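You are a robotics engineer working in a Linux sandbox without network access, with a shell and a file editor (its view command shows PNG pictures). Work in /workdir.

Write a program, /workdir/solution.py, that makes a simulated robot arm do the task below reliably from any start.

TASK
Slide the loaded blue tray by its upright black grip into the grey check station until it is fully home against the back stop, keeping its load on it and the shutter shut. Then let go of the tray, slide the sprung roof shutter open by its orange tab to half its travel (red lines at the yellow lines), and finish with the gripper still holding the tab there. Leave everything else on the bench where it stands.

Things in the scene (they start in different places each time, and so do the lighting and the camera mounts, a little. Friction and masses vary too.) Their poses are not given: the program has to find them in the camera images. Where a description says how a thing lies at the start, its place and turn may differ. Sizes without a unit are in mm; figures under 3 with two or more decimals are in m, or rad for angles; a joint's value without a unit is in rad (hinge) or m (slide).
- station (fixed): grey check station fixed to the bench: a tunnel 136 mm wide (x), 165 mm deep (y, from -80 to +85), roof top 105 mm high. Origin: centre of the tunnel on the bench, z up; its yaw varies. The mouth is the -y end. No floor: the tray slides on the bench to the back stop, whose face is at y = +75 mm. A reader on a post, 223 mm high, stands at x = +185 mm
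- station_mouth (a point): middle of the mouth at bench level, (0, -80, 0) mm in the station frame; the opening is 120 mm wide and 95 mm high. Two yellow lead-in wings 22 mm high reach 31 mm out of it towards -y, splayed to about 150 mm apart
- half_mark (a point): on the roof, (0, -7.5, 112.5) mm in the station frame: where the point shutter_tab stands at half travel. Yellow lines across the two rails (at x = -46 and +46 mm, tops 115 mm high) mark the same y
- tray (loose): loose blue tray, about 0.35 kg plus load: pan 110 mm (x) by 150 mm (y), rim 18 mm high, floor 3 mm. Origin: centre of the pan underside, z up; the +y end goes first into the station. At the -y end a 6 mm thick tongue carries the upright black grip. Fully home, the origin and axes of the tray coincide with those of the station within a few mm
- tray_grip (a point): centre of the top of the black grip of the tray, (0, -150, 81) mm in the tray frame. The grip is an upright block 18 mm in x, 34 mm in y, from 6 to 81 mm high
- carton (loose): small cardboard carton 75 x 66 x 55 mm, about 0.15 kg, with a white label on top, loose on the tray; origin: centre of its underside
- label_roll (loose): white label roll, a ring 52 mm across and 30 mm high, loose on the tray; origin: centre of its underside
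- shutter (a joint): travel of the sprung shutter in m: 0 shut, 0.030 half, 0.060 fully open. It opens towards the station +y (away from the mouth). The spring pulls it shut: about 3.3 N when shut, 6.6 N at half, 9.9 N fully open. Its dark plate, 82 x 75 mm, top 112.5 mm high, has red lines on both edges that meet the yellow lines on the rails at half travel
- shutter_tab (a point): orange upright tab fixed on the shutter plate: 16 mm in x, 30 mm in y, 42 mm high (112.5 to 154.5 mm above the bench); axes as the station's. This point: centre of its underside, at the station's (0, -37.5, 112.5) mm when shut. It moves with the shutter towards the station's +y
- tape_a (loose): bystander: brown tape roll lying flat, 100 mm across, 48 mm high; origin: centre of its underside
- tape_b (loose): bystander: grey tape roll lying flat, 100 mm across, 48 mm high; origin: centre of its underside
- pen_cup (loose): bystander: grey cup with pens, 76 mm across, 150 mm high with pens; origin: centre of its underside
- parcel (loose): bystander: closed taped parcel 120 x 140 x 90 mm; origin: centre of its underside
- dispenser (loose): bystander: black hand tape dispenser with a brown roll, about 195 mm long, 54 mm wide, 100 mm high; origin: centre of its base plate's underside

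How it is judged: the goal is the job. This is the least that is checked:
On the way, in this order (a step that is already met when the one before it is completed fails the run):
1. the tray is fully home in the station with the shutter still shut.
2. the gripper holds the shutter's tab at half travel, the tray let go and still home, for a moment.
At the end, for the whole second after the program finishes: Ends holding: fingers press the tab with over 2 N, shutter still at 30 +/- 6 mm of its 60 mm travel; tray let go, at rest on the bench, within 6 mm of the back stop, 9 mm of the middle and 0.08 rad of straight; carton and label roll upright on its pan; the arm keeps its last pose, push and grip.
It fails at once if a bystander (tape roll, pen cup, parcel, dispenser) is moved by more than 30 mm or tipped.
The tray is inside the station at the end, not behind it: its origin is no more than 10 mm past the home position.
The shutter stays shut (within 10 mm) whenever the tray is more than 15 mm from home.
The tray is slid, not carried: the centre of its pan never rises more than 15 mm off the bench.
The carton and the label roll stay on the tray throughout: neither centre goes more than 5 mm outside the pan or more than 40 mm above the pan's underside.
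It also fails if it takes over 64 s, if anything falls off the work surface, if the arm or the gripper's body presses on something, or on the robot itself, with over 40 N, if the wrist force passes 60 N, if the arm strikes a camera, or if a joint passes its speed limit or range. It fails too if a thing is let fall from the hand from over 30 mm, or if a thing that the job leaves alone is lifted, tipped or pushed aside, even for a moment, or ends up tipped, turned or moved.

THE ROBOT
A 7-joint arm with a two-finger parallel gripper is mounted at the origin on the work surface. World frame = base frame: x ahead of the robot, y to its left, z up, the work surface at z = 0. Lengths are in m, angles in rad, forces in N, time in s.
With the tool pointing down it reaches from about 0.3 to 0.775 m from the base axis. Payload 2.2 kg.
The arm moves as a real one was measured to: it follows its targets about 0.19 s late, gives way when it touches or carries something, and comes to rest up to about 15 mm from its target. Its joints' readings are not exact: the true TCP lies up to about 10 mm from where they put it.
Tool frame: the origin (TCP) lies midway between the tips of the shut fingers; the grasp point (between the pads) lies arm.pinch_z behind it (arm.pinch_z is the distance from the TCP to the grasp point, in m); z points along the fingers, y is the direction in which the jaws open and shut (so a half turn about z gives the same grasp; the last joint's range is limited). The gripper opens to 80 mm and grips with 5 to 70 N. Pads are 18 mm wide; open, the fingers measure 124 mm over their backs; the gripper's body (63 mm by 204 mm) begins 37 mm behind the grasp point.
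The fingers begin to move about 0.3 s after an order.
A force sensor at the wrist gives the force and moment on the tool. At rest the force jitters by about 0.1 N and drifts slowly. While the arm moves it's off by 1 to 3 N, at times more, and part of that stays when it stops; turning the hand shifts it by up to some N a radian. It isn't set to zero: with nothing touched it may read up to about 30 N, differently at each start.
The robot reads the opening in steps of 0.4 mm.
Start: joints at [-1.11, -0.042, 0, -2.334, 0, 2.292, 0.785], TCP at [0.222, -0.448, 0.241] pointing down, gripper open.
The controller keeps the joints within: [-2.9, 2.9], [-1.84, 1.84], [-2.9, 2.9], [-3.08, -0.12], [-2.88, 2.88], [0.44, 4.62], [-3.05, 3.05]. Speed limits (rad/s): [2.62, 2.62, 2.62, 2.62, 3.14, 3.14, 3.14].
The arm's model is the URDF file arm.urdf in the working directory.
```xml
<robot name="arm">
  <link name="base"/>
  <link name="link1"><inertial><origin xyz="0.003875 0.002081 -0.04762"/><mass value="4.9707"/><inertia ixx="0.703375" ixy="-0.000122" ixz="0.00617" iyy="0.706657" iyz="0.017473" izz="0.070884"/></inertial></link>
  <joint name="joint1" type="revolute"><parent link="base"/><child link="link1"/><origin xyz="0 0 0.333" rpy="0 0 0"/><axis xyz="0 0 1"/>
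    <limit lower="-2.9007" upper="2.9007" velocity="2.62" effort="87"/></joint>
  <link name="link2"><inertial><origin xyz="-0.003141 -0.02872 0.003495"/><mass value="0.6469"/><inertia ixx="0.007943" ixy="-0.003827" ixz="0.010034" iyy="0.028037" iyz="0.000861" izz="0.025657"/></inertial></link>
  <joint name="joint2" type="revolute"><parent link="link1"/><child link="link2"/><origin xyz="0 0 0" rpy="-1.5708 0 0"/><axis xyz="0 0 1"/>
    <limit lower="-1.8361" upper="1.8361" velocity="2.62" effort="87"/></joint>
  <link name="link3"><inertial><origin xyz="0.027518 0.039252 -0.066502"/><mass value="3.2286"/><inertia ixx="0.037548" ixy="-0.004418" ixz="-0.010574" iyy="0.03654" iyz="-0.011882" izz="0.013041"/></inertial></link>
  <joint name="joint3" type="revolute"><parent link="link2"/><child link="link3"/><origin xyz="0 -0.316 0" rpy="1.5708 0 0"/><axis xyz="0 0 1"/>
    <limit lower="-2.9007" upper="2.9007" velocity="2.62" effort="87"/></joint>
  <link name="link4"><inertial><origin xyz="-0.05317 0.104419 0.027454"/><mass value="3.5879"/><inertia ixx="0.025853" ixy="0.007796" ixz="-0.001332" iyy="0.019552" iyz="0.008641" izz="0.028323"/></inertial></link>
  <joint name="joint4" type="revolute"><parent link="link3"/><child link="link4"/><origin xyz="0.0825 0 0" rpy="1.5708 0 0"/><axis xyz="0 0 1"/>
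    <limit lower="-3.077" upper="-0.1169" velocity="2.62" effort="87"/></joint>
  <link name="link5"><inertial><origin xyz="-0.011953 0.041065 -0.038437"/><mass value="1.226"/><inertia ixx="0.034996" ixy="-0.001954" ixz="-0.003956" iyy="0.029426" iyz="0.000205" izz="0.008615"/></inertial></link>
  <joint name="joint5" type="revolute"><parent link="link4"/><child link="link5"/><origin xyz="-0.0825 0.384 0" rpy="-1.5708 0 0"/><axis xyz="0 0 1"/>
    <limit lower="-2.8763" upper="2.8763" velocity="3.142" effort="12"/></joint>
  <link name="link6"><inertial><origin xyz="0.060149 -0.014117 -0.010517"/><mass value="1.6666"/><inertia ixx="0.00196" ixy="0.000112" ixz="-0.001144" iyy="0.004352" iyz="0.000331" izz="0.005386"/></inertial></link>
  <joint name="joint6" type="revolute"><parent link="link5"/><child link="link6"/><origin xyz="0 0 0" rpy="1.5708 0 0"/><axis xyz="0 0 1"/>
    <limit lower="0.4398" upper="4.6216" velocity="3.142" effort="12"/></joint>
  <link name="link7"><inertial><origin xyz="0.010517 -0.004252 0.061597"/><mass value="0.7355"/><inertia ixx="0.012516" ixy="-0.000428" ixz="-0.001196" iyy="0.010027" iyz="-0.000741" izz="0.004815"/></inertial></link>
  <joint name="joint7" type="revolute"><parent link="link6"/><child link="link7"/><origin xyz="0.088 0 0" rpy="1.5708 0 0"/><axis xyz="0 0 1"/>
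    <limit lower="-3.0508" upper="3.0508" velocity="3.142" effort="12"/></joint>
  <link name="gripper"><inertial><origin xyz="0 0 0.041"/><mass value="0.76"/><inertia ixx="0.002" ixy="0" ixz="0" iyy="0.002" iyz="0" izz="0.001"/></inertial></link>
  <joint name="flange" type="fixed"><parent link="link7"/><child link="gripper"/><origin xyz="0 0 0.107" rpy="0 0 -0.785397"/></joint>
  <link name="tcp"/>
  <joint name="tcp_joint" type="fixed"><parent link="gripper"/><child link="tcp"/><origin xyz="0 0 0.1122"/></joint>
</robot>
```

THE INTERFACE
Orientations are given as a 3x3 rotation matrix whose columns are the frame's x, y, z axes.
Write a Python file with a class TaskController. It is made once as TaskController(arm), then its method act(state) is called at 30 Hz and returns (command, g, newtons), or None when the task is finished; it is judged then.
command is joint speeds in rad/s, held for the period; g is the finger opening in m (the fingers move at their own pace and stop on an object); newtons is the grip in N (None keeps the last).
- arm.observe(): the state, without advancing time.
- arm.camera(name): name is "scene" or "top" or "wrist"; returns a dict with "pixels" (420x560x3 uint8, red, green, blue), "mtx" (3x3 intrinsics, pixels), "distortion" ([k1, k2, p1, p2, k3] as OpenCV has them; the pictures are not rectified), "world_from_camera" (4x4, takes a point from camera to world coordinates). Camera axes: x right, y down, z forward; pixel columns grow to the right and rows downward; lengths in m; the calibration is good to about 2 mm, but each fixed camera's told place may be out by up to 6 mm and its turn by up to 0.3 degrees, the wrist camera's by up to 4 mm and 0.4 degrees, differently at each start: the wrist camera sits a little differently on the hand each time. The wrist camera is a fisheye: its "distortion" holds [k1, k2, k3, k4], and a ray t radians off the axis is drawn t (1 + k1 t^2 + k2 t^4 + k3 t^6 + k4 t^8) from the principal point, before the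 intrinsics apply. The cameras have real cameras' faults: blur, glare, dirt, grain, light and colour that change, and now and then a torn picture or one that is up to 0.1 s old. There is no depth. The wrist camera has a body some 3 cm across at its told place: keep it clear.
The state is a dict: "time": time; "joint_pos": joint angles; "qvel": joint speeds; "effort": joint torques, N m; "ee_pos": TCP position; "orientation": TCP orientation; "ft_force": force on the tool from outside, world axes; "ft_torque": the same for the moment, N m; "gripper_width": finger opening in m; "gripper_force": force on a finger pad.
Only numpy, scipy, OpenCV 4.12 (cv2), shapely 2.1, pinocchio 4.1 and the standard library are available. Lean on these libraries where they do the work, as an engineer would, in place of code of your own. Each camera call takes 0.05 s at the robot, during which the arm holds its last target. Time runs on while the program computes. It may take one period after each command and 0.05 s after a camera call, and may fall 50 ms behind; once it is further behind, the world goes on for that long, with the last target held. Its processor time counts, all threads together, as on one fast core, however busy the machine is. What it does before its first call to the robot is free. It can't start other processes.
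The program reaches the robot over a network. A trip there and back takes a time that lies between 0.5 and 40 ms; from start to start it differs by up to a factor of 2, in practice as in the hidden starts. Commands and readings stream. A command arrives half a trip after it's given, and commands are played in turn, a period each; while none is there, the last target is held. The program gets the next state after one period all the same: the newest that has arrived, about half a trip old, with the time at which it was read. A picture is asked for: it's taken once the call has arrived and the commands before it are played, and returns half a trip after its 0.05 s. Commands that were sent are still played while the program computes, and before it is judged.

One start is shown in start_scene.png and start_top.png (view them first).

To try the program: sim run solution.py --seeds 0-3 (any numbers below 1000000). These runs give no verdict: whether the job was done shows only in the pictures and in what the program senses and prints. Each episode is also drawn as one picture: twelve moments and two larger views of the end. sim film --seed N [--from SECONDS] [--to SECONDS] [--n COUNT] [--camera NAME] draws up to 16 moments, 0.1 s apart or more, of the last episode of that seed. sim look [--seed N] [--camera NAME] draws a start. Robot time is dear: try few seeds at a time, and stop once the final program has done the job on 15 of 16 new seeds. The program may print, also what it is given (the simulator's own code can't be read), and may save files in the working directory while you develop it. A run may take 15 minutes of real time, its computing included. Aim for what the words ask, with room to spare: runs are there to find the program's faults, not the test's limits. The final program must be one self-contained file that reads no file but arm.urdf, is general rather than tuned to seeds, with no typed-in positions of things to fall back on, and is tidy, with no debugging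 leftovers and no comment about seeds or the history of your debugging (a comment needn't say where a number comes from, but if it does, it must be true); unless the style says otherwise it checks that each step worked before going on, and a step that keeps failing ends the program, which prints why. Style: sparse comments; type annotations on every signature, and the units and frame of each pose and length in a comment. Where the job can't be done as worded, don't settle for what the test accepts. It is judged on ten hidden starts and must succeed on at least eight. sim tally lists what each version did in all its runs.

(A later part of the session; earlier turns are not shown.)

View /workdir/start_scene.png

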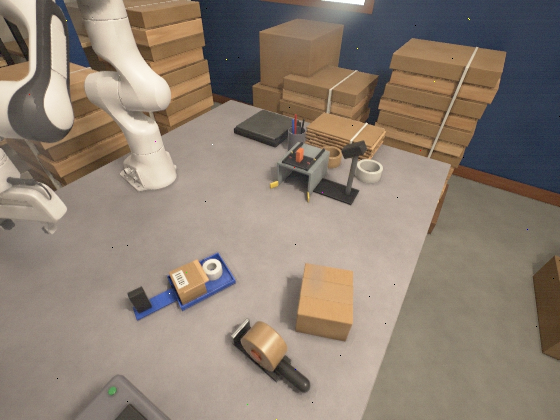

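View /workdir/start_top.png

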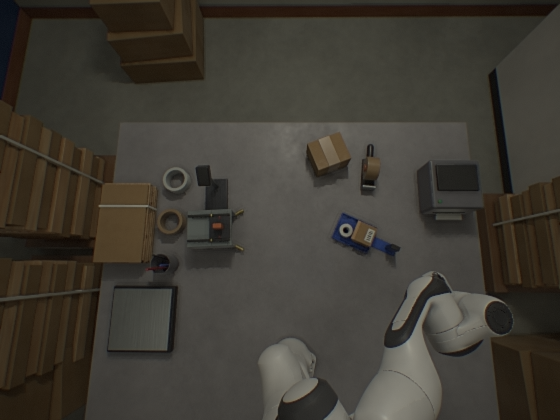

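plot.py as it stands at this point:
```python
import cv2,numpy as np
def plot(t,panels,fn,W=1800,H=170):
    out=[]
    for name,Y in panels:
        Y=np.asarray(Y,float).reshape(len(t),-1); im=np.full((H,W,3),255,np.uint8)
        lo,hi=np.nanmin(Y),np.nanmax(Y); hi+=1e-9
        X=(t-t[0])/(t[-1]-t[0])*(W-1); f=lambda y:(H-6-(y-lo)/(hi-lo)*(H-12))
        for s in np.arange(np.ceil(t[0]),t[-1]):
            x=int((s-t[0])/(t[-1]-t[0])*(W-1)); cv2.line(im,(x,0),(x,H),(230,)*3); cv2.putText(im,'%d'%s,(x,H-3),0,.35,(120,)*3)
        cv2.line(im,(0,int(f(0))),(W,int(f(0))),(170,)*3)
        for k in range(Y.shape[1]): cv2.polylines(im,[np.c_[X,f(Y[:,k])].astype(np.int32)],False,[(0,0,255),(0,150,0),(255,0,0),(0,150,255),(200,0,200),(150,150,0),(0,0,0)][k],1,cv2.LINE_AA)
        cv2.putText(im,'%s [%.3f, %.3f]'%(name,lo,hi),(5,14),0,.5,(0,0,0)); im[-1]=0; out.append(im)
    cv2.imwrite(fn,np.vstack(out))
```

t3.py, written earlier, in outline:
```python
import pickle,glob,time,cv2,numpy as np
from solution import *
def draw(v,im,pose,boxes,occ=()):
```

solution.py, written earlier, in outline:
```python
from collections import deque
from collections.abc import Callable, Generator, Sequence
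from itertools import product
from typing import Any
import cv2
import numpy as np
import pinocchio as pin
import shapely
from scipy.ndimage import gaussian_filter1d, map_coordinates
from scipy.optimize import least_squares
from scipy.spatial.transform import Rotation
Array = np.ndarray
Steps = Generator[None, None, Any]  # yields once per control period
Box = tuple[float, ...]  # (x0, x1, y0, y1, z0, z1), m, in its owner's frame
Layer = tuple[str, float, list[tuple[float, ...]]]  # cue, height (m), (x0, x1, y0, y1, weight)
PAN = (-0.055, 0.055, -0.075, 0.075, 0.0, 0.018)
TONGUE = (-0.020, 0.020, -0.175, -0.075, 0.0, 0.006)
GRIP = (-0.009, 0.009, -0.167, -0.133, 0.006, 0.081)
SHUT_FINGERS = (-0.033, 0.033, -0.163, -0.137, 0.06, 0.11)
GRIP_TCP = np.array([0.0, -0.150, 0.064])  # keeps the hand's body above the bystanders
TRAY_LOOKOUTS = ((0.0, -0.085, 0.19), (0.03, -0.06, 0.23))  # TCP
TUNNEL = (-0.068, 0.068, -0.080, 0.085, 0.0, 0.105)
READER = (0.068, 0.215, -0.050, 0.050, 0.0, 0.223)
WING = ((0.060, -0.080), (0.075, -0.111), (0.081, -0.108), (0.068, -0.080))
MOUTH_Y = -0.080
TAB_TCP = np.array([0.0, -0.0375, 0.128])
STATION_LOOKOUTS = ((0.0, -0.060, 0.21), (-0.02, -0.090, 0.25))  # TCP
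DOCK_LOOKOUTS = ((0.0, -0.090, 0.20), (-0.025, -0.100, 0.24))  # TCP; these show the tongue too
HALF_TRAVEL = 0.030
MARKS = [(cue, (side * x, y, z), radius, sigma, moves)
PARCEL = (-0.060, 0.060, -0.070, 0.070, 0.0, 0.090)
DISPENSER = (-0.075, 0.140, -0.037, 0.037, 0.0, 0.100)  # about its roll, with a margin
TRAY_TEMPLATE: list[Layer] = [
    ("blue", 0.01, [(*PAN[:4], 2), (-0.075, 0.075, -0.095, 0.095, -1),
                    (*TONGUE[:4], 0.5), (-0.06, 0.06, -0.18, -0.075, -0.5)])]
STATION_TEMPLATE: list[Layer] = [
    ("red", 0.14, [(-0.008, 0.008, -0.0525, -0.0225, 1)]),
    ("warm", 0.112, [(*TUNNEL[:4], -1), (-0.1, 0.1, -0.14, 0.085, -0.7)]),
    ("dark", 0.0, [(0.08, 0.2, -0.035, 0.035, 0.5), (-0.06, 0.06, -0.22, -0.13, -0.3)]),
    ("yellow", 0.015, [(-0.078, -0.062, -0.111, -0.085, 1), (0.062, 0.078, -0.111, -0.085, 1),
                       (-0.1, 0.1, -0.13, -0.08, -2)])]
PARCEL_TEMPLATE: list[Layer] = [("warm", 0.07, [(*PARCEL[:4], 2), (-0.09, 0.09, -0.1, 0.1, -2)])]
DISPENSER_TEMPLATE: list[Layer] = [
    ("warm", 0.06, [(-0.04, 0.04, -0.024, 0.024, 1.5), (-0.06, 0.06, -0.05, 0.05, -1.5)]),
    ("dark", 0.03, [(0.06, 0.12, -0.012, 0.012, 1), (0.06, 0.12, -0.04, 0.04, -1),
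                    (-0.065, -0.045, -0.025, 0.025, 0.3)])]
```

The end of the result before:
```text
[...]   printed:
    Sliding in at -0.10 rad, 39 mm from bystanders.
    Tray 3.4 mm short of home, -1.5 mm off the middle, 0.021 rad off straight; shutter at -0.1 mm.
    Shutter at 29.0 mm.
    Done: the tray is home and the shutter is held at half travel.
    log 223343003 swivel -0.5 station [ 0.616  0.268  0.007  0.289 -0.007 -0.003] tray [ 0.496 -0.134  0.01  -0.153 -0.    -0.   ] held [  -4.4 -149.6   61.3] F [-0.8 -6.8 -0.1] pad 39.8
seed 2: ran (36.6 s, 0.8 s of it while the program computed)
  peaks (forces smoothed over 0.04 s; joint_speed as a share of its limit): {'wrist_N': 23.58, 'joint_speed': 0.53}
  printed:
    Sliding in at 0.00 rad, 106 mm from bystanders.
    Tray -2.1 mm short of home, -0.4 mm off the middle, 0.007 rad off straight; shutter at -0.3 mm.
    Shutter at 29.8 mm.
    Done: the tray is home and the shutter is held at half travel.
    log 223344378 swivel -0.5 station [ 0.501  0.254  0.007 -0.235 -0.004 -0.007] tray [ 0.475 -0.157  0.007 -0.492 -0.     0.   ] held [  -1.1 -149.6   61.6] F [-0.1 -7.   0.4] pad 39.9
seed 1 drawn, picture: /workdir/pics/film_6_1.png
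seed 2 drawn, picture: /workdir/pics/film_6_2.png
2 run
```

```bash
cd /workdir; cat > v7.py <<'E'
import pickle,sys,cv2,numpy as np
from plot import plot
from solution import *
from t3 import draw,drawm
np.set_printoptions(precision=4,suppress=True,linewidth=150)
log,shots,notes=pickle.load(open(f'data/r_{sys.argv[1]}.pkl','rb'))
G=lambda k:np.array([l[k] for l in log]); t=np.array([l['st']['time'] for l in log])
e=G('meas')-G('due'); Tq=np.array([l['st']['ft_torque'] for l in log]); tis=G('tis')
plot(t,[('pos err mm',np.clip(e[:,:3]*1e3,-12,12)),('yaw,lean err',np.clip(e[:,3:],-.04,.04)),('trim',G('trim')[:,:3]*1e3),('rot trim',G('trim')[:,3:]),('F',G('F')),('T',Tq-Tq[0]),('tray x,y in station mm',np.clip(tis[:,:2]*1e3,-25,25)),('z',G('meas')[:,2]),('width',[l['st']['gripper_width'] for l in log])],'m.png',H=140)
W=[s[1] for s in shots if s[0]=='wrist']; ims=[]
vs=[View(W[i:i+3],True) for i in range(0,len(W)-2,3)]; ims=[W[i]['pixels'][...,::-1].copy() for i in range(0,len(W)-2,3)]
k=-1;prev=None
for n,a,r in notes:
    print(n, (r[0][-1][0],r[1]) if n=='plan_slide' else r)
    if n=='plan_slide': continue
    same=n=='fit_outline' and ((a[3]==[PARCEL] and prev=='parcel1') or (len(a)>4 and len(a[4])==3))
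    prev='parcel1' if n=='fit_outline' and a[3]==[PARCEL] and not same else None
    if not same: k+=1
    if r is None or k>=len(vs): continue
    if n=='fit_station': drawm(vs[k],ims[k],*r)
    elif r[1]>.5 or a[3]!=[PARCEL]: draw(vs[k],ims[k],r[0],*a[3:])
while len(ims)%3: ims.append(ims[0]*0)
cv2.imwrite('m2.png',np.vstack([np.hstack(ims[i:i+3]) for i in range(0,len(ims),3)]))
E
python3 v7.py 223343003; cp m.png ma.png; cp m2.png m2a.png; python3 v7.py 223344378
```

View /workdir/ma.png

View /workdir/m2a.png

View /workdir/m.png

View /workdir/m2.png

View /workdir/pics/film_6_2.png

```text
fit_station (array([ 0.6166,  0.2683,  0.0072,  0.2889, -0.0038, -0.0017]), np.float64(-0.00022379791952334096))
fit_outline (array([ 0.8207, -0.1406,  0.0106, -0.133 , -0.005 , -0.0013]), np.float64(1.0))
fit_outline (array([ 0.8302, -0.138 ,  0.0245,  1.4322, -0.0001, -0.0076]), np.float64(0.717948717948718))
fit_outline (array([ 0.4897, -0.1317,  0.0098, -0.1564,  0.0001, -0.0001]), np.float64(1.0))
plan_slide (array([-0.0127, -0.2096, -0.1   ]), np.float64(0.03944237827442947))
fit_outline (array([ 0.4957, -0.1336,  0.01  , -0.1529, -0.    , -0.    ]), np.float64(1.0))
plan_slide (array([-0.0127, -0.2096, -0.1   ]), np.float64(0.03944237827442947))
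fit_station (array([ 0.6163,  0.2678,  0.0071,  0.2889, -0.0066, -0.0029]), np.float64(-0.00013584905957997437))
fit_outline (array([ 0.6158,  0.2641,  0.0084,  0.3102, -0.0066, -0.0031]), np.float64(1.0))
fit_station (array([ 0.6172,  0.27  ,  0.0063,  0.2882, -0.0086, -0.0079]), np.float64(0.0290383853045357))
fit_station (array([ 0.5012,  0.2538,  0.0076, -0.2347, -0.0009, -0.0033]), np.float64(3.0933180302212176e-05))
fit_outline (array([ 0.7384, -0.1475,  0.0081,  0.2542, -0.0016, -0.0026]), np.float64(1.0))
fit_outline (array([ 0.7327, -0.1591,  0.0058,  1.8276, -0.0002,  0.0001]), np.float64(0.5))
fit_outline (array([ 0.4718, -0.1544,  0.0066, -0.4934, -0.0002, -0.0019]), np.float64(1.0))
plan_slide (array([ 0.  , -0.21,  0.  ]), np.float64(0.10871888642801161))
fit_outline (array([ 0.4749, -0.1568,  0.0065, -0.4922, -0.    ,  0.    ]), np.float64(1.0))
plan_slide (array([ 0.  , -0.21,  0.  ]), np.float64(0.10621230006311191))
fit_station (array([ 0.5005,  0.2539,  0.0071, -0.2346, -0.004 , -0.0071]), np.float64(-0.00026065568488153066))
fit_outline (array([ 0.5006,  0.256 ,  0.0075, -0.2277, -0.004 , -0.0071]), np.float64(1.0))
fit_station (array([ 0.5015,  0.2546,  0.0064, -0.2354, -0.0054, -0.0111]), np.float64(0.029818277846599454))
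```

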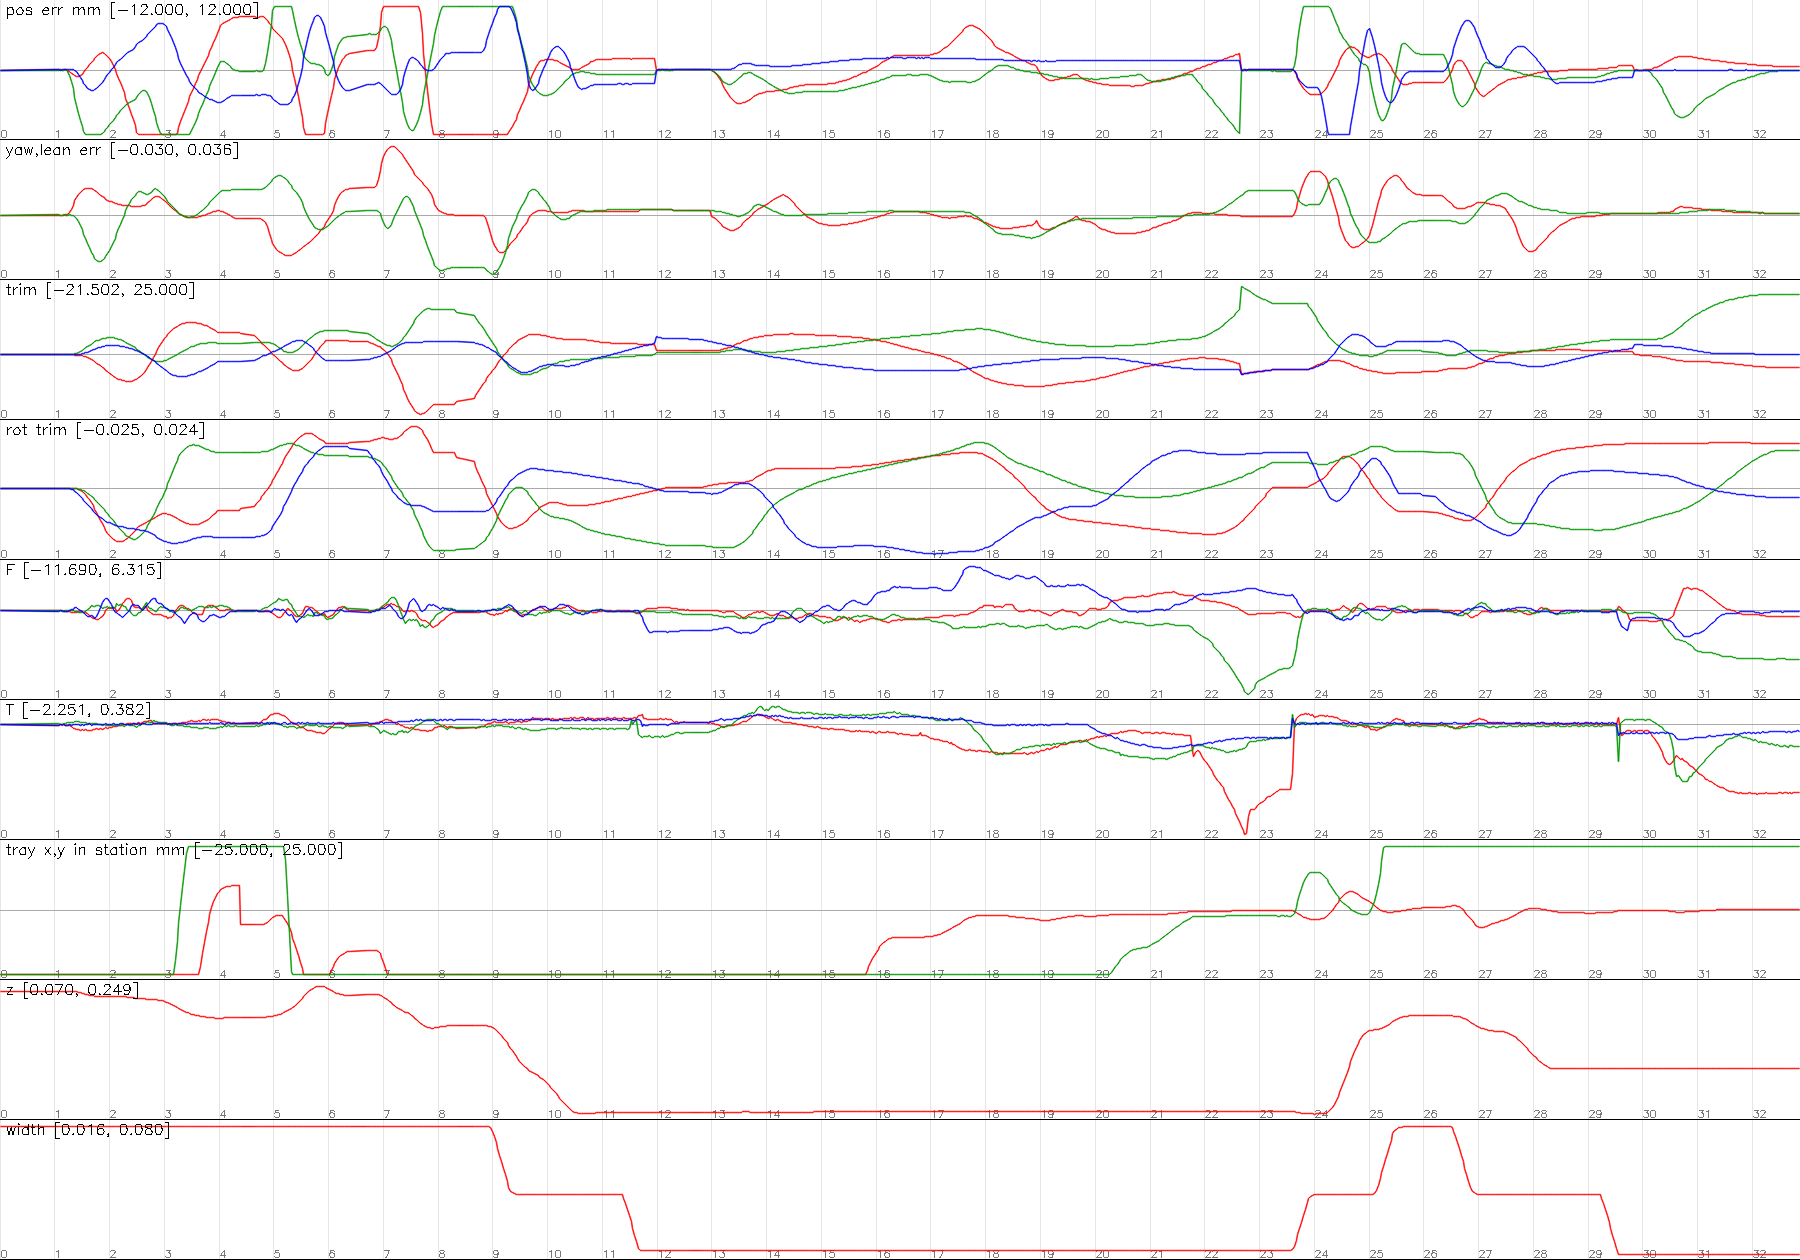

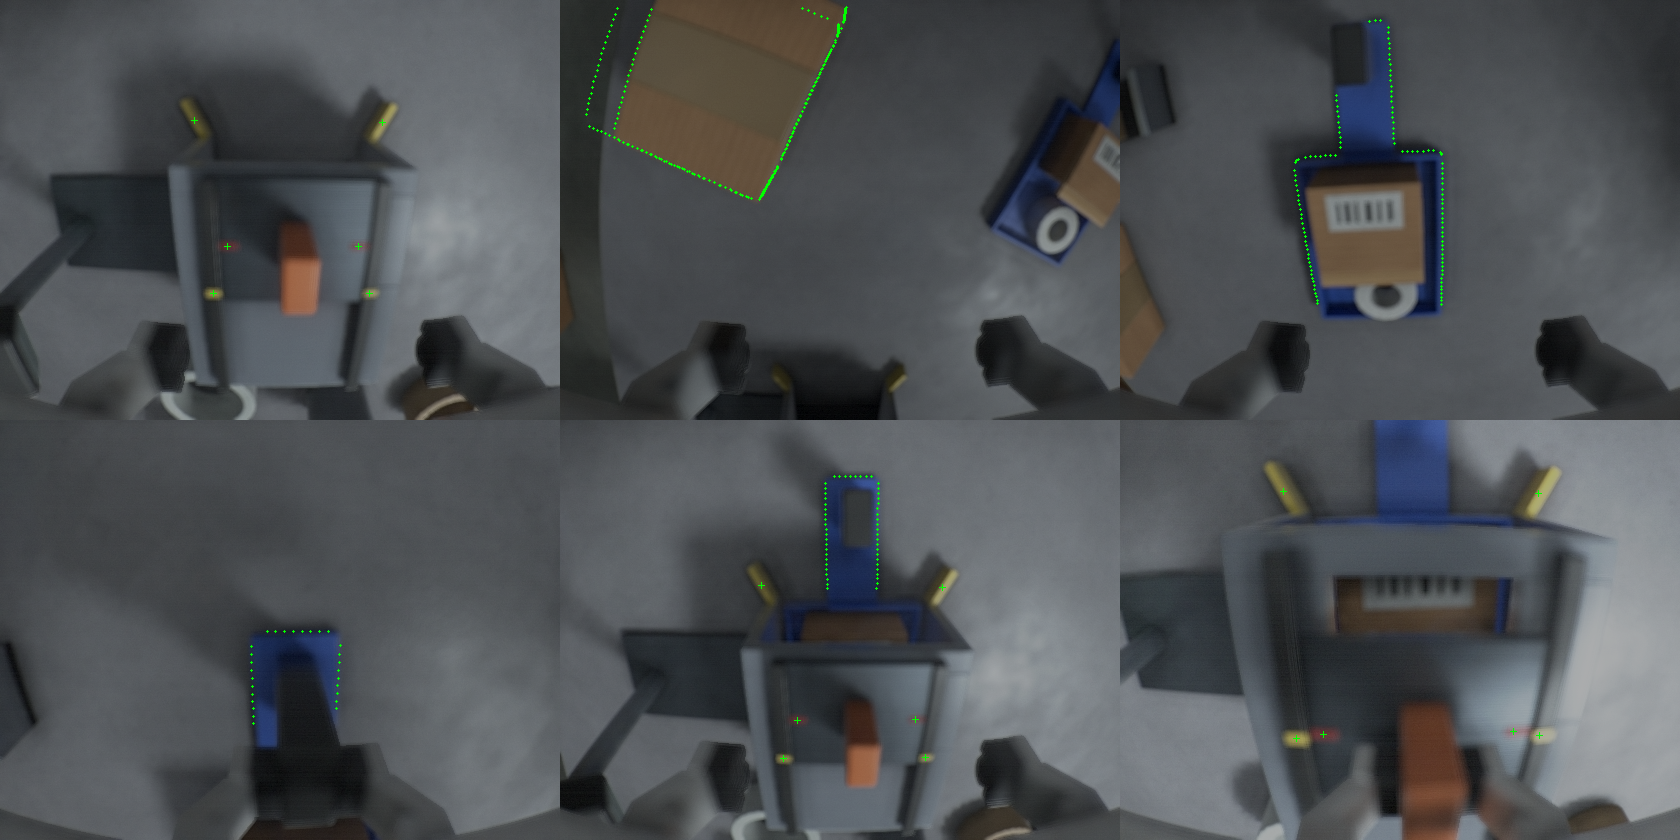

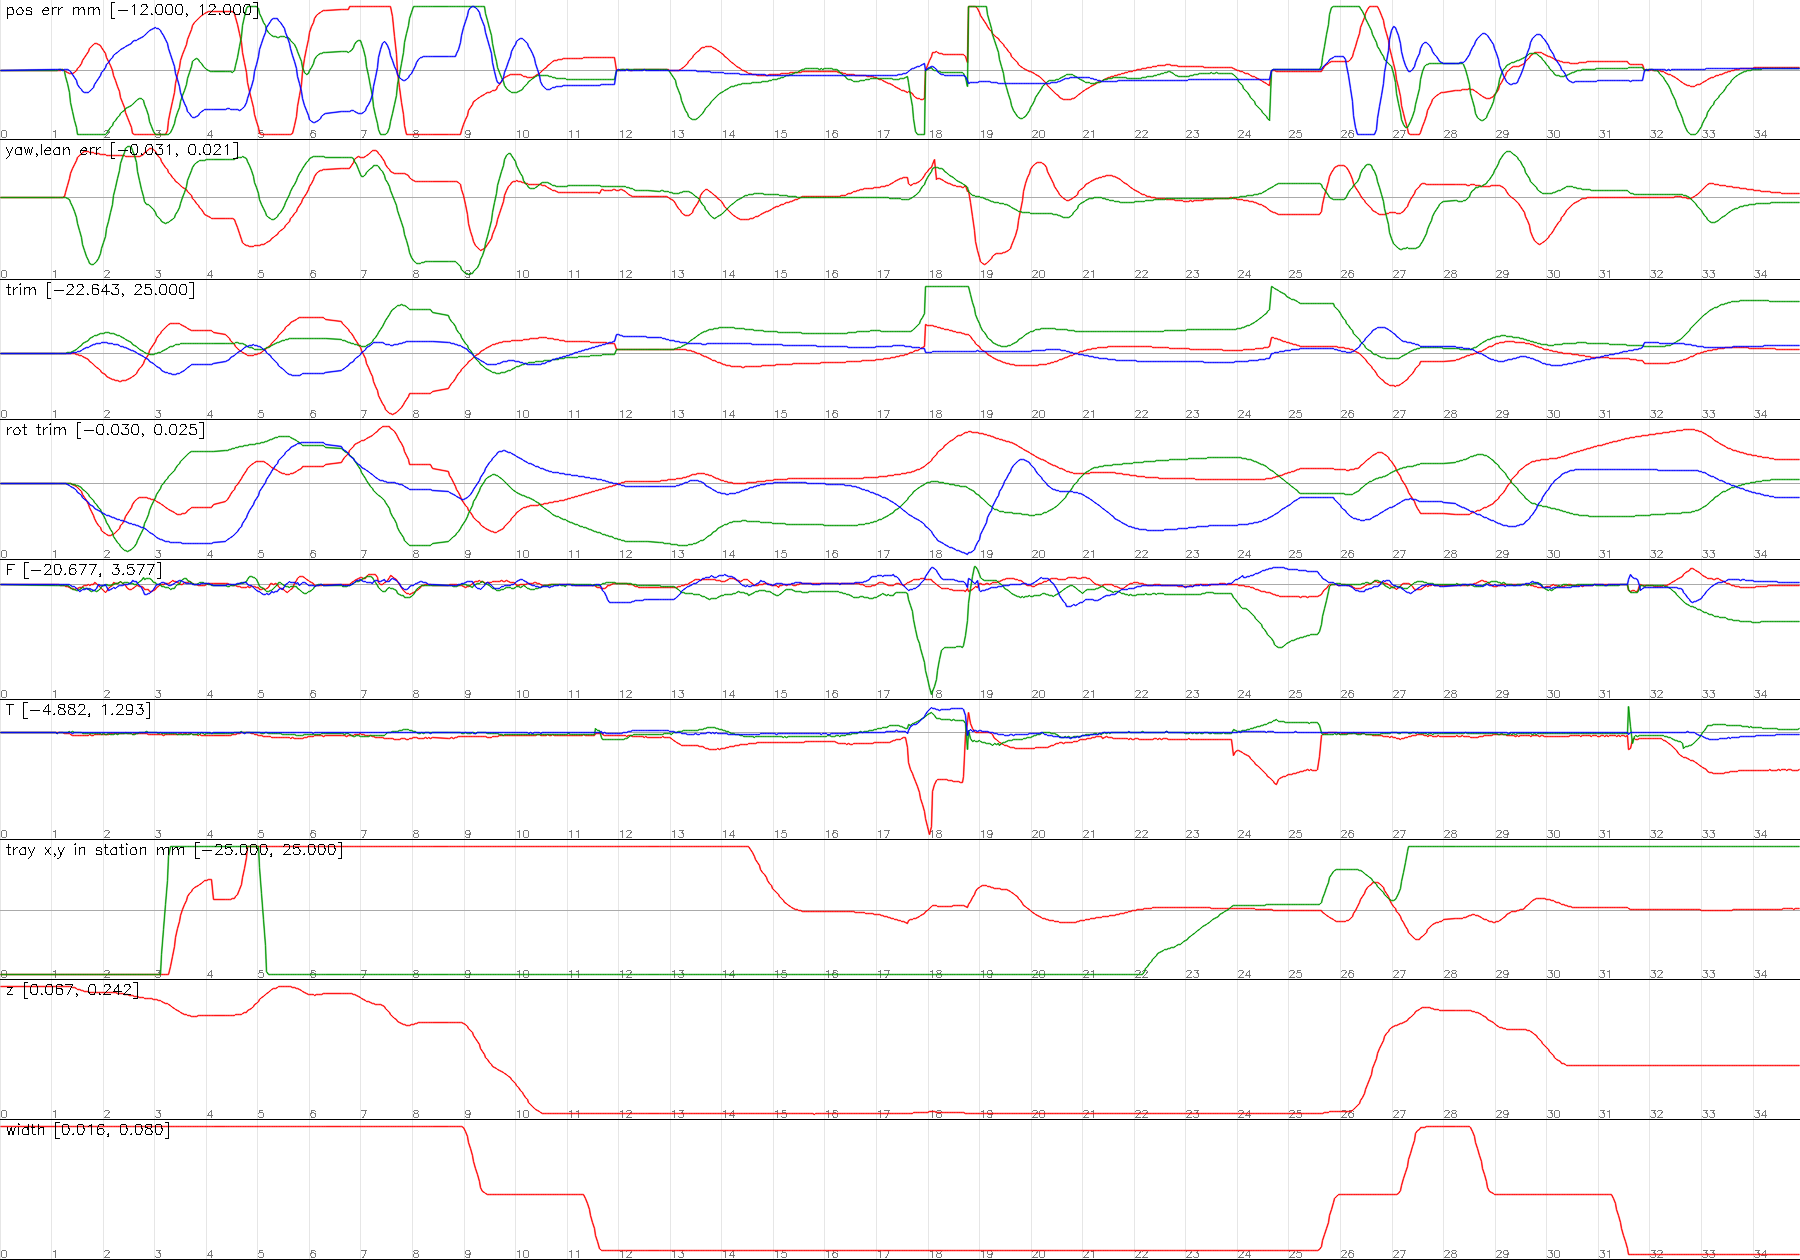

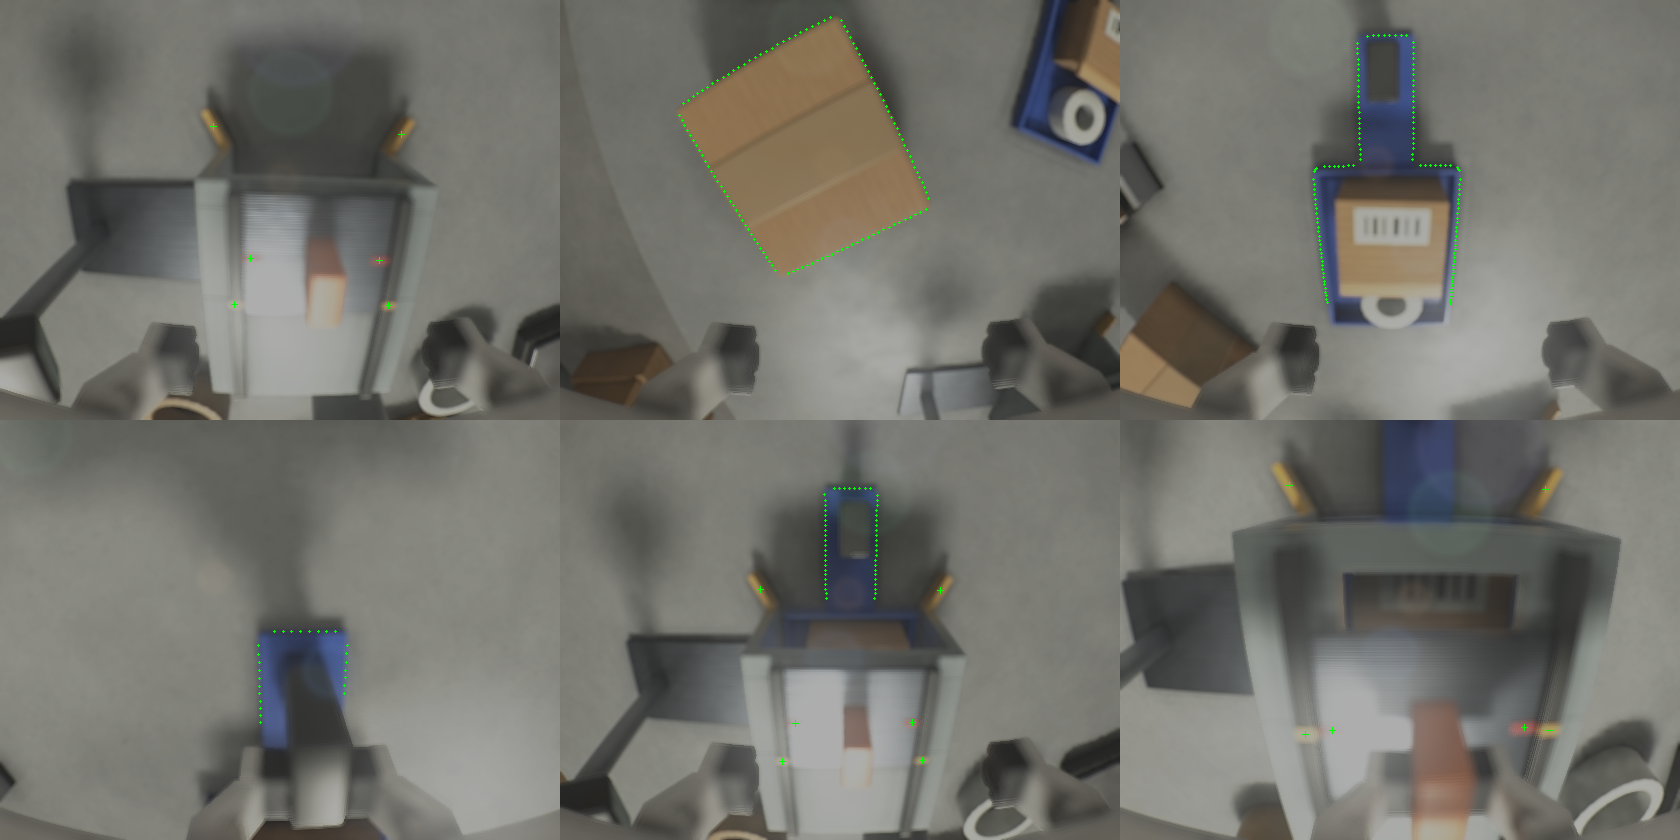

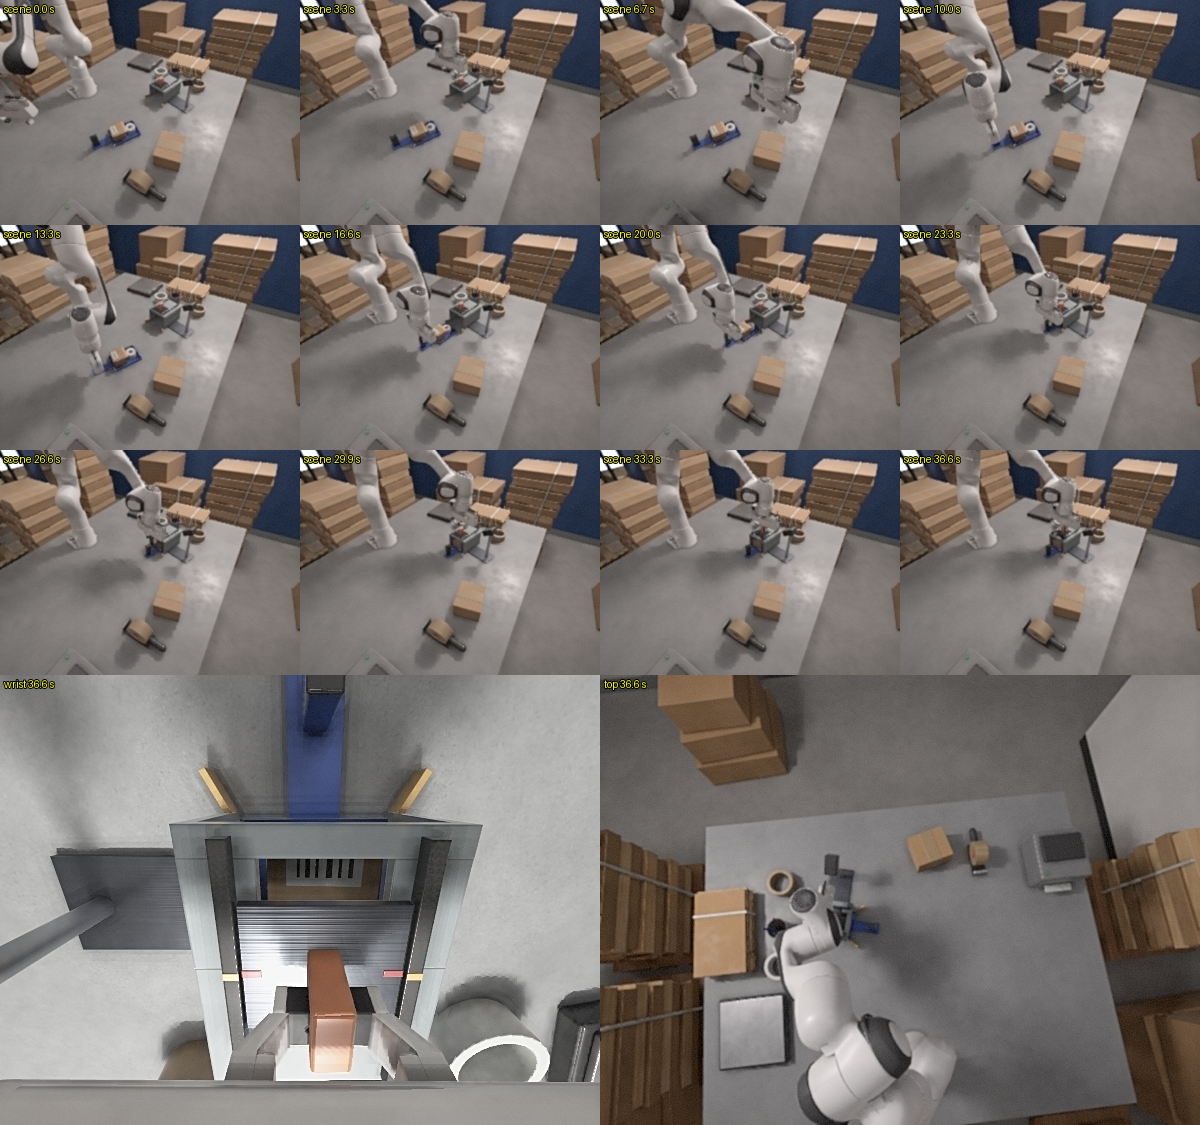

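```bash
cd /workdir; cat > id.py <<'E'
import pickle,sys,glob,numpy as np,pinocchio as pin
from scipy.signal import savgol_filter as sg
from solution import *
from plot import plot
np.set_printoptions(precision=3,suppress=True,linewidth=170)
h=Hand(); m,d=h.model,h.data
data=[]
for f in sorted(glob.glob('data/r_*')):
    log,shots,notes=pickle.load(open(f,'rb'))
    t=np.array([l['st']['time'] for l in log]);Q=np.array([l['q'] for l in log]);M=np.array([l['st']['joint_pos'] for l in log]);V=np.array([l['st']['qvel'] for l in log]);E=np.array([l['st']['effort'] for l in log])
    W=np.array([np.r_[l['st']['ft_force'],l['st']['ft_torque']] for l in log]); W-=W[0]
    A=sg(V,7,2,deriv=1,delta=DT,axis=0)
    J=np.array([pin.computeFrameJacobian(m,d,q,h.tcp,pin.LOCAL_WORLD_ALIGNED) for q in M]); I=np.array([pin.rnea(m,d,q,v,a).copy() for q,v,a in zip(M,V,A)]); Gv=np.array([pin.computeGeneralizedGravity(m,d,q).copy() for q in M])
    data.append((t,Q,M,V,E,W,J,I,Gv,np.array([l['st']['gripper_force'] for l in log])))
    tis=np.array([l['tis'] for l in log]);F=np.array([l['F'] for l in log]); i=F[:,1].argmin(); print('peak',t[i],tis[i-14:i+1:2])
    Ws=[s[1] for s in shots if s[0]=='wrist']; v=View(Ws[9:12],True); n=[x for x in notes if x[0]=='fit_outline' and x[1][3]==[TONGUE]][0]
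    for sp in ([.012,.012,.001,.04,.001,.001],[.012,.012,.004,.04,.01,.01]): print(n[1][1],fit_outline(v,'blue',n[1][1],np.array(sp),[TONGUE],[GRIP,PAN]))
# regress: friction_j*sign = Kq dq + J'KxJ dq - Dq v - J'DxJ v - inertia + J'F ; scale fixed by Kx
for lag in (2,3,4,5):
  X=[];Y=[];Jn=[]
  for t,Q,M,V,E,W,J,I,Gv,gf in data:
    for i in range(8,len(t)-3):
        if t[i+3]-t[i-8]>.4: continue
        dq=Q[i-lag]-M[i]; Jp,Jr=J[i,:3],J[i,3:]
        if gf[i]>1: continue
        for j in range(7):
            if abs(V[i,j])<.03: continue
            e=np.eye(7)[j]
            X.append(np.r_[e*dq[j],(Jr.T@Jr@dq)[j],-e*V[i,j],-(Jp.T@Jp@V[i])[j],-(Jr.T@Jr@V[i])[j],-e*np.sign(V[i,j]),-e,-(I[i]-Gv[i])[j]]); Y.append(-750*(Jp.T@Jp@dq)[j]); Jn.append(j)
  X=np.array(X);Y=np.array(Y); Y2=Y-X[:,:8]@[40,30,50,25,35,25,10,15]
  c=np.linalg.lstsq(X,Y,rcond=None)[0]; print(lag,np.std(X@c-Y),c[:8],c[8:17],c[17:24],c[24:],sep='\n ')
  c=np.linalg.lstsq(X[:,8:],Y2,rcond=None)[0]; r=X[:,8:]@c-Y2; print('  fixedK',np.array([r[np.array(Jn)==j].std() for j in range(7)]),c[:9],c[9:16],c[16:],sep='\n  ')
E
python3 id.py
```

```text
peak 22.8 [[-0.    -0.002  0.   ]
 [-0.    -0.002  0.   ]
 [-0.    -0.002 -0.   ]
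 [-0.    -0.002 -0.   ]
 [-0.    -0.002 -0.   ]
 [-0.    -0.002 -0.001]
 [-0.    -0.002 -0.001]
 [-0.    -0.002 -0.001]]
[ 0.492 -0.133  0.01  -0.154  0.     0.   ] (array([ 0.492, -0.133,  0.01 , -0.126, -0.   , -0.   ]), np.float64(1.0))
[ 0.492 -0.133  0.01  -0.154  0.     0.   ] (array([ 0.492, -0.133,  0.011, -0.127, -0.001, -0.   ]), np.float64(1.0))
peak 18.0583 [[-0.005 -0.153  0.008]
 [-0.004 -0.151  0.005]
 [-0.003 -0.151  0.006]
 [-0.003 -0.151  0.006]
 [-0.002 -0.15   0.007]
 [-0.001 -0.15   0.009]
 [-0.    -0.149  0.011]
 [ 0.001 -0.148  0.012]]
[ 0.474 -0.156  0.007 -0.493  0.     0.   ] (array([ 0.473, -0.156,  0.007, -0.478, -0.   , -0.   ]), np.float64(1.0))
[ 0.474 -0.156  0.007 -0.493  0.     0.   ] (array([ 0.473, -0.156,  0.007, -0.477, -0.001, -0.   ]), np.float64(1.0))
2
 0.7501933369808287
 [ 14.047  53.603  78.796 -18.008   3.57   97.747   3.33   11.994]
 [  3.126  12.162  12.527  -0.849   0.368  11.317   0.497 103.558   2.777]
 [0.95  2.078 0.659 0.61  0.25  3.046 0.182]
 [ 0.283 -1.03  -0.576  0.52   0.171  0.073  0.018  2.528]
  fixedK
  [1.067 1.048 0.766 1.449 0.686 1.101 0.205]
  [  7.753   6.729   5.288   8.917   5.718  -1.925   1.531 104.996   3.942]
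  [0.933 1.696 0.604 1.185 0.993 1.516 0.329]
  [ 0.499 -0.87  -0.409  0.36   0.149  0.111  0.013  2.571]
3
 0.5815800594216184
 [ 54.841  64.104  47.462  -3.966  35.843 116.952   7.53   17.892]
 [ 8.308 13.435  5.87   2.636  4.487 11.154  1.063 81.334  2.762]
 [1.157 1.997 0.685 0.744 0.98  3.527 0.33 ]
 [ 0.602 -0.991  0.179  0.257  0.257 -0.021  0.068  2.151]
  fixedK
  [0.837 0.759 0.636 0.944 0.474 1.031 0.08 ]
  [ 5.727  6.319  7.829  8.141  4.326 -2.732  1.354 84.519  2.571]
  [0.94  1.509 0.624 1.191 0.993 1.521 0.342]
  [ 0.64  -0.74   0.124  0.114  0.218  0.012  0.053  1.948]
4
 0.5547309606859009
 [ 52.236  70.696  26.899  11.3    65.693 136.289   9.647  18.283]
 [ 5.596 13.208  2.974  5.287  6.37   9.927  1.123 60.148  1.706]
 [1.119 1.861 0.812 0.966 1.634 3.925 0.378]
 [ 0.751 -0.926  0.749 -0.027  0.307 -0.107  0.095  1.607]
  fixedK
  [0.886 0.641 0.79  0.728 0.338 0.993 0.051]
  [ 3.728  5.84   9.858  7.272  2.881 -3.485  1.152 63.532  1.318]
  [0.929 1.332 0.695 1.2   0.999 1.518 0.352]
  [ 0.792 -0.624  0.621 -0.1    0.279 -0.075  0.088  1.414]
5
 0.6350488251500916
 [-40.047  66.672  -2.249   6.88   28.349 141.194   3.316   8.285]
 [-4.782 10.753  1.633  3.728  1.217  6.694  0.347 43.134  0.144]
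 [0.448 1.554 0.758 1.024 0.848 3.819 0.155]
 [ 0.528 -0.768  1.283 -0.184  0.251 -0.188  0.057  1.021]
  fixedK
  [1.06  0.666 0.995 0.849 0.303 0.977 0.127]
  [ 1.764  5.296 11.407  6.321  1.406 -4.18   0.921 42.125  0.211]
  [0.9   1.166 0.808 1.209 1.011 1.508 0.358]
  [ 0.948 -0.521  1.075 -0.278  0.332 -0.15   0.116  0.984]
```

```bash
cd /workdir; cat > t7.py <<'E'
import pickle,glob,time,cv2,numpy as np
from solution import *
from t3 import draw
np.set_printoptions(precision=4,suppress=True,linewidth=150)
ims=[]
for f in sorted(glob.glob('data/p_*')):
    log,pics=pickle.load(open(f,'rb')); P={(p[0],p[1]):p for p in pics}
    for tag in('pre','grip','down','down2','up','side'):
        h=Hand(); h.sense(P[tag,'wrist'][3]); now=h.measured(); v=View(P[tag,'wrist'][2],True)
        g=np.r_[(now[:3]-turn(now[3])@GRIP_TCP)[:2],.007,now[3],0,0]
        p,a=fit_outline(v,'blue',g,np.array([.024,.024,.003,.06,.005,.005]),[TONGUE],[GRIP,PAN])
        st=P[tag,'wrist'][3]
        print(tag,p,a,'yaw in hand %.4f'%(p[3]-now[3]),to_local(p,now[:3]),st['ft_torque']-P['pre','wrist'][3]['ft_torque'],st['gripper_width'])
for f in sorted(glob.glob('data/r_*')):
    log,shots,notes=pickle.load(open(f,'rb')); print([(round(l['st']['time'],1),round(l['st']['gripper_width'],4)) for l in log[330:700:30]])
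E
python3 t7.py; sim film --seed 1 --from 11 --to 23.5 --n 6 --camera wrist
```

```text
pre [ 0.4706 -0.1548  0.0068 -0.4947 -0.0002  0.0002] 1.0 yaw in hand 0.0109 [-0.0032 -0.1413  0.0545] [0. 0. 0.] 0.080109
grip [ 0.4705 -0.1548  0.007  -0.507  -0.0002  0.    ] 1.0 yaw in hand -0.0021 [-0.001  -0.1413  0.0544] [-0.0861 -0.0901  0.0342] 0.017802
down [ 0.4704 -0.1545  0.0069 -0.5025 -0.0002  0.0001] 1.0 yaw in hand 0.0018 [-0.001  -0.1414  0.0543] [0.0126 0.7381 0.0587] 0.017802
down2 [ 0.4707 -0.1547  0.0069 -0.5028 -0.0002  0.0001] 1.0 yaw in hand 0.0008 [-0.0009 -0.1412  0.0543] [0.285  1.4008 0.1206] 0.017802
up [ 0.4706 -0.1548  0.0071 -0.5017 -0.0002  0.0001] 1.0 yaw in hand -0.0027 [-0.001  -0.1412  0.0542] [-0.1874  0.2329 -0.1243] 0.017802
side [ 0.4375 -0.1397  0.0065 -0.5054 -0.0002  0.0003] 1.0 yaw in hand -0.0039 [-0.0011 -0.1414  0.0543] [-0.1224 -0.1737 -0.1848] 0.017802
pre [ 0.4859 -0.1316  0.0085 -0.1459  0.     -0.0005] 1.0 yaw in hand 0.0400 [-0.0178 -0.1306  0.053 ] [0. 0. 0.] 0.080109
grip [ 0.4869 -0.1316  0.0089 -0.2457 -0.0002 -0.0007] 1.0 yaw in hand -0.0589 [-0.005  -0.1319  0.0528] [-0.082  -0.1096 -0.0156] 0.017802
down [ 0.4868 -0.1315  0.0091 -0.241  -0.0002 -0.0009] 1.0 yaw in hand -0.0554 [-0.0049 -0.1317  0.0525] [-0.0822  0.4995  0.0069] 0.017415
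down2 [ 0.4869 -0.1315  0.0091 -0.2395 -0.0002 -0.0008] 1.0 yaw in hand -0.0550 [-0.0047 -0.1317  0.0526] [0.1192 1.0288 0.06  ] 0.017415
up [ 0.4869 -0.1315  0.009  -0.2386 -0.0002 -0.0008] 1.0 yaw in hand -0.0550 [-0.0047 -0.1318  0.0527] [0.1748 0.7972 0.0247] 0.017415
side [ 0.4534 -0.1274  0.0086 -0.2633 -0.0002 -0.0007] 1.0 yaw in hand -0.0639 [-0.005  -0.1319  0.0525] [-0.0349 -0.0467 -0.0789] 0.017415
[(13.0, 0.0178), (14.0, 0.0178), (15.0, 0.0178), (16.0, 0.0178), (17.0, 0.0178), (18.0, 0.0178), (19.0, 0.0178), (20.0, 0.0178), (21.0, 0.0178), (22.0, 0.0178), (23.0, 0.0178), (24.0, 0.0461), (25.0, 0.0461)]
[(13.0, 0.0178), (14.0, 0.0178), (15.0, 0.0178), (16.0, 0.0178), (17.0, 0.0178), (18.0, 0.0178), (19.0, 0.0178), (20.0, 0.0178), (21.0, 0.0178), (22.0, 0.0178), (23.0, 0.0178), (24.0, 0.0178), (25.0, 0.0178)]
picture: /workdir/pics/part_0_1.png
```

```bash
cd /workdir; cat > id2.py <<'E'
import pickle,sys,glob,numpy as np,pinocchio as pin
from scipy.signal import savgol_filter as sg
from solution import *
np.set_printoptions(precision=3,suppress=True,linewidth=170)
h=Hand(); m,d=h.model,h.data
R=[]
for f in sorted(glob.glob('data/r_*'))+sorted(glob.glob('data/p_*')):
    log=pickle.load(open(f,'rb'))[0]
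    if isinstance(log[0],tuple): log=[dict(q=q,st=s) for q,s in log]
    t=np.array([l['st']['time'] for l in log]);Q=np.array([l['q'] for l in log]);M=np.array([l['st']['joint_pos'] for l in log]);V=np.array([l['st']['qvel'] for l in log])
    W=np.array([np.r_[l['st']['ft_force'],l['st']['ft_torque']] for l in log]); W-=W[0]; gf=np.array([l['st']['gripper_force'] for l in log])
    A=sg(V,7,2,deriv=1,delta=DT,axis=0)
    for i in range(8,len(t)-3):
        if t[i+3]-t[i-8]>.4 or gf[i]>1: continue
        J=pin.computeFrameJacobian(m,d,M[i],h.tcp,pin.LOCAL_WORLD_ALIGNED)
        R.append((Q[i-6]-M[i],V[i],J,pin.crba(m,d,M[i])@A[i],(Q[i-5]-Q[i-7])*15,pin.computeGeneralizedGravity(m,d,M[i]).copy()))
dq,V,J,I,Vc,G=map(np.array,zip(*R))
mov=np.abs(V)>.02; ok=mov.sum(1)>=4; dq,V,J,I,Vc,G,mov=[x[ok] for x in (dq,V,J,I,Vc,G,mov)]; print(ok.sum())
PP=np.einsum('nij,nik->njk',J[:,:3],J[:,:3]);RR=np.einsum('nij,nik->njk',J[:,3:],J[:,3:])
def res(p):
    K=750*PP+p[7]*RR+np.diag(p[:7]); tau=np.einsum('njk,nk->nj',K,dq-p[29]*Vc)
    r=tau-p[8:15]*np.sign(V)*(1+p[31]*np.abs(G)/30)-p[15:22]*V-p[22:29]-p[30]*I
    r=np.where(mov,r,0); e=np.linalg.solve(K,r[...,None])
    return np.c_[(J@e)[...,0]*[1e3,1e3,1e3,200,200,200],e[...,0]*100]
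p0=np.r_[40,30,50,25,35,25,10,15,.93,1.33,.7,1.2,1,1.5,.35,np.zeros(14),0,1,0]
print(res(p0).std(0))
p=least_squares(lambda p:np.r_[res(p).ravel(),20*np.log(p[:8]/p0[:8])],p0,bounds=(np.r_[np.ones(8),np.full(24,-99)],999),loss='soft_l1').x
print(res(p).std(0),p[:8],p[8:15],p[15:22],p[22:29],p[29:],sep='\n')
K=750*PP+p[7]*RR+np.diag(p[:7]); print('friction share',(J@np.linalg.solve(K,(p[8:15]*np.sign(V)*mov)[...,None]))[...,0].std(0)*[1e3,1e3,1e3,200,200,200])
E
python3 id2.py
```

```text
1001
[8.353 5.334 3.461 2.617 2.734 1.985 2.634 3.195 2.023 3.202 0.83  1.644 1.625]
[1.458 1.512 1.478 0.556 0.562 0.794 0.545 0.454 0.456 0.572 0.385 0.334 0.519]
[354.177 144.752  70.562  54.587 107.166 179.285  13.197  23.082]
[2.705 2.885 1.076 1.477 2.389 4.985 0.448]
[14.961 16.969  4.214  8.949  3.255  1.071  0.705]
[ 2.22  -1.722  0.402 -0.413  0.337 -0.141  0.137]
[0.008 0.419 0.029]
friction share [2.471 1.742 2.605 1.879 2.479 1.964]
```

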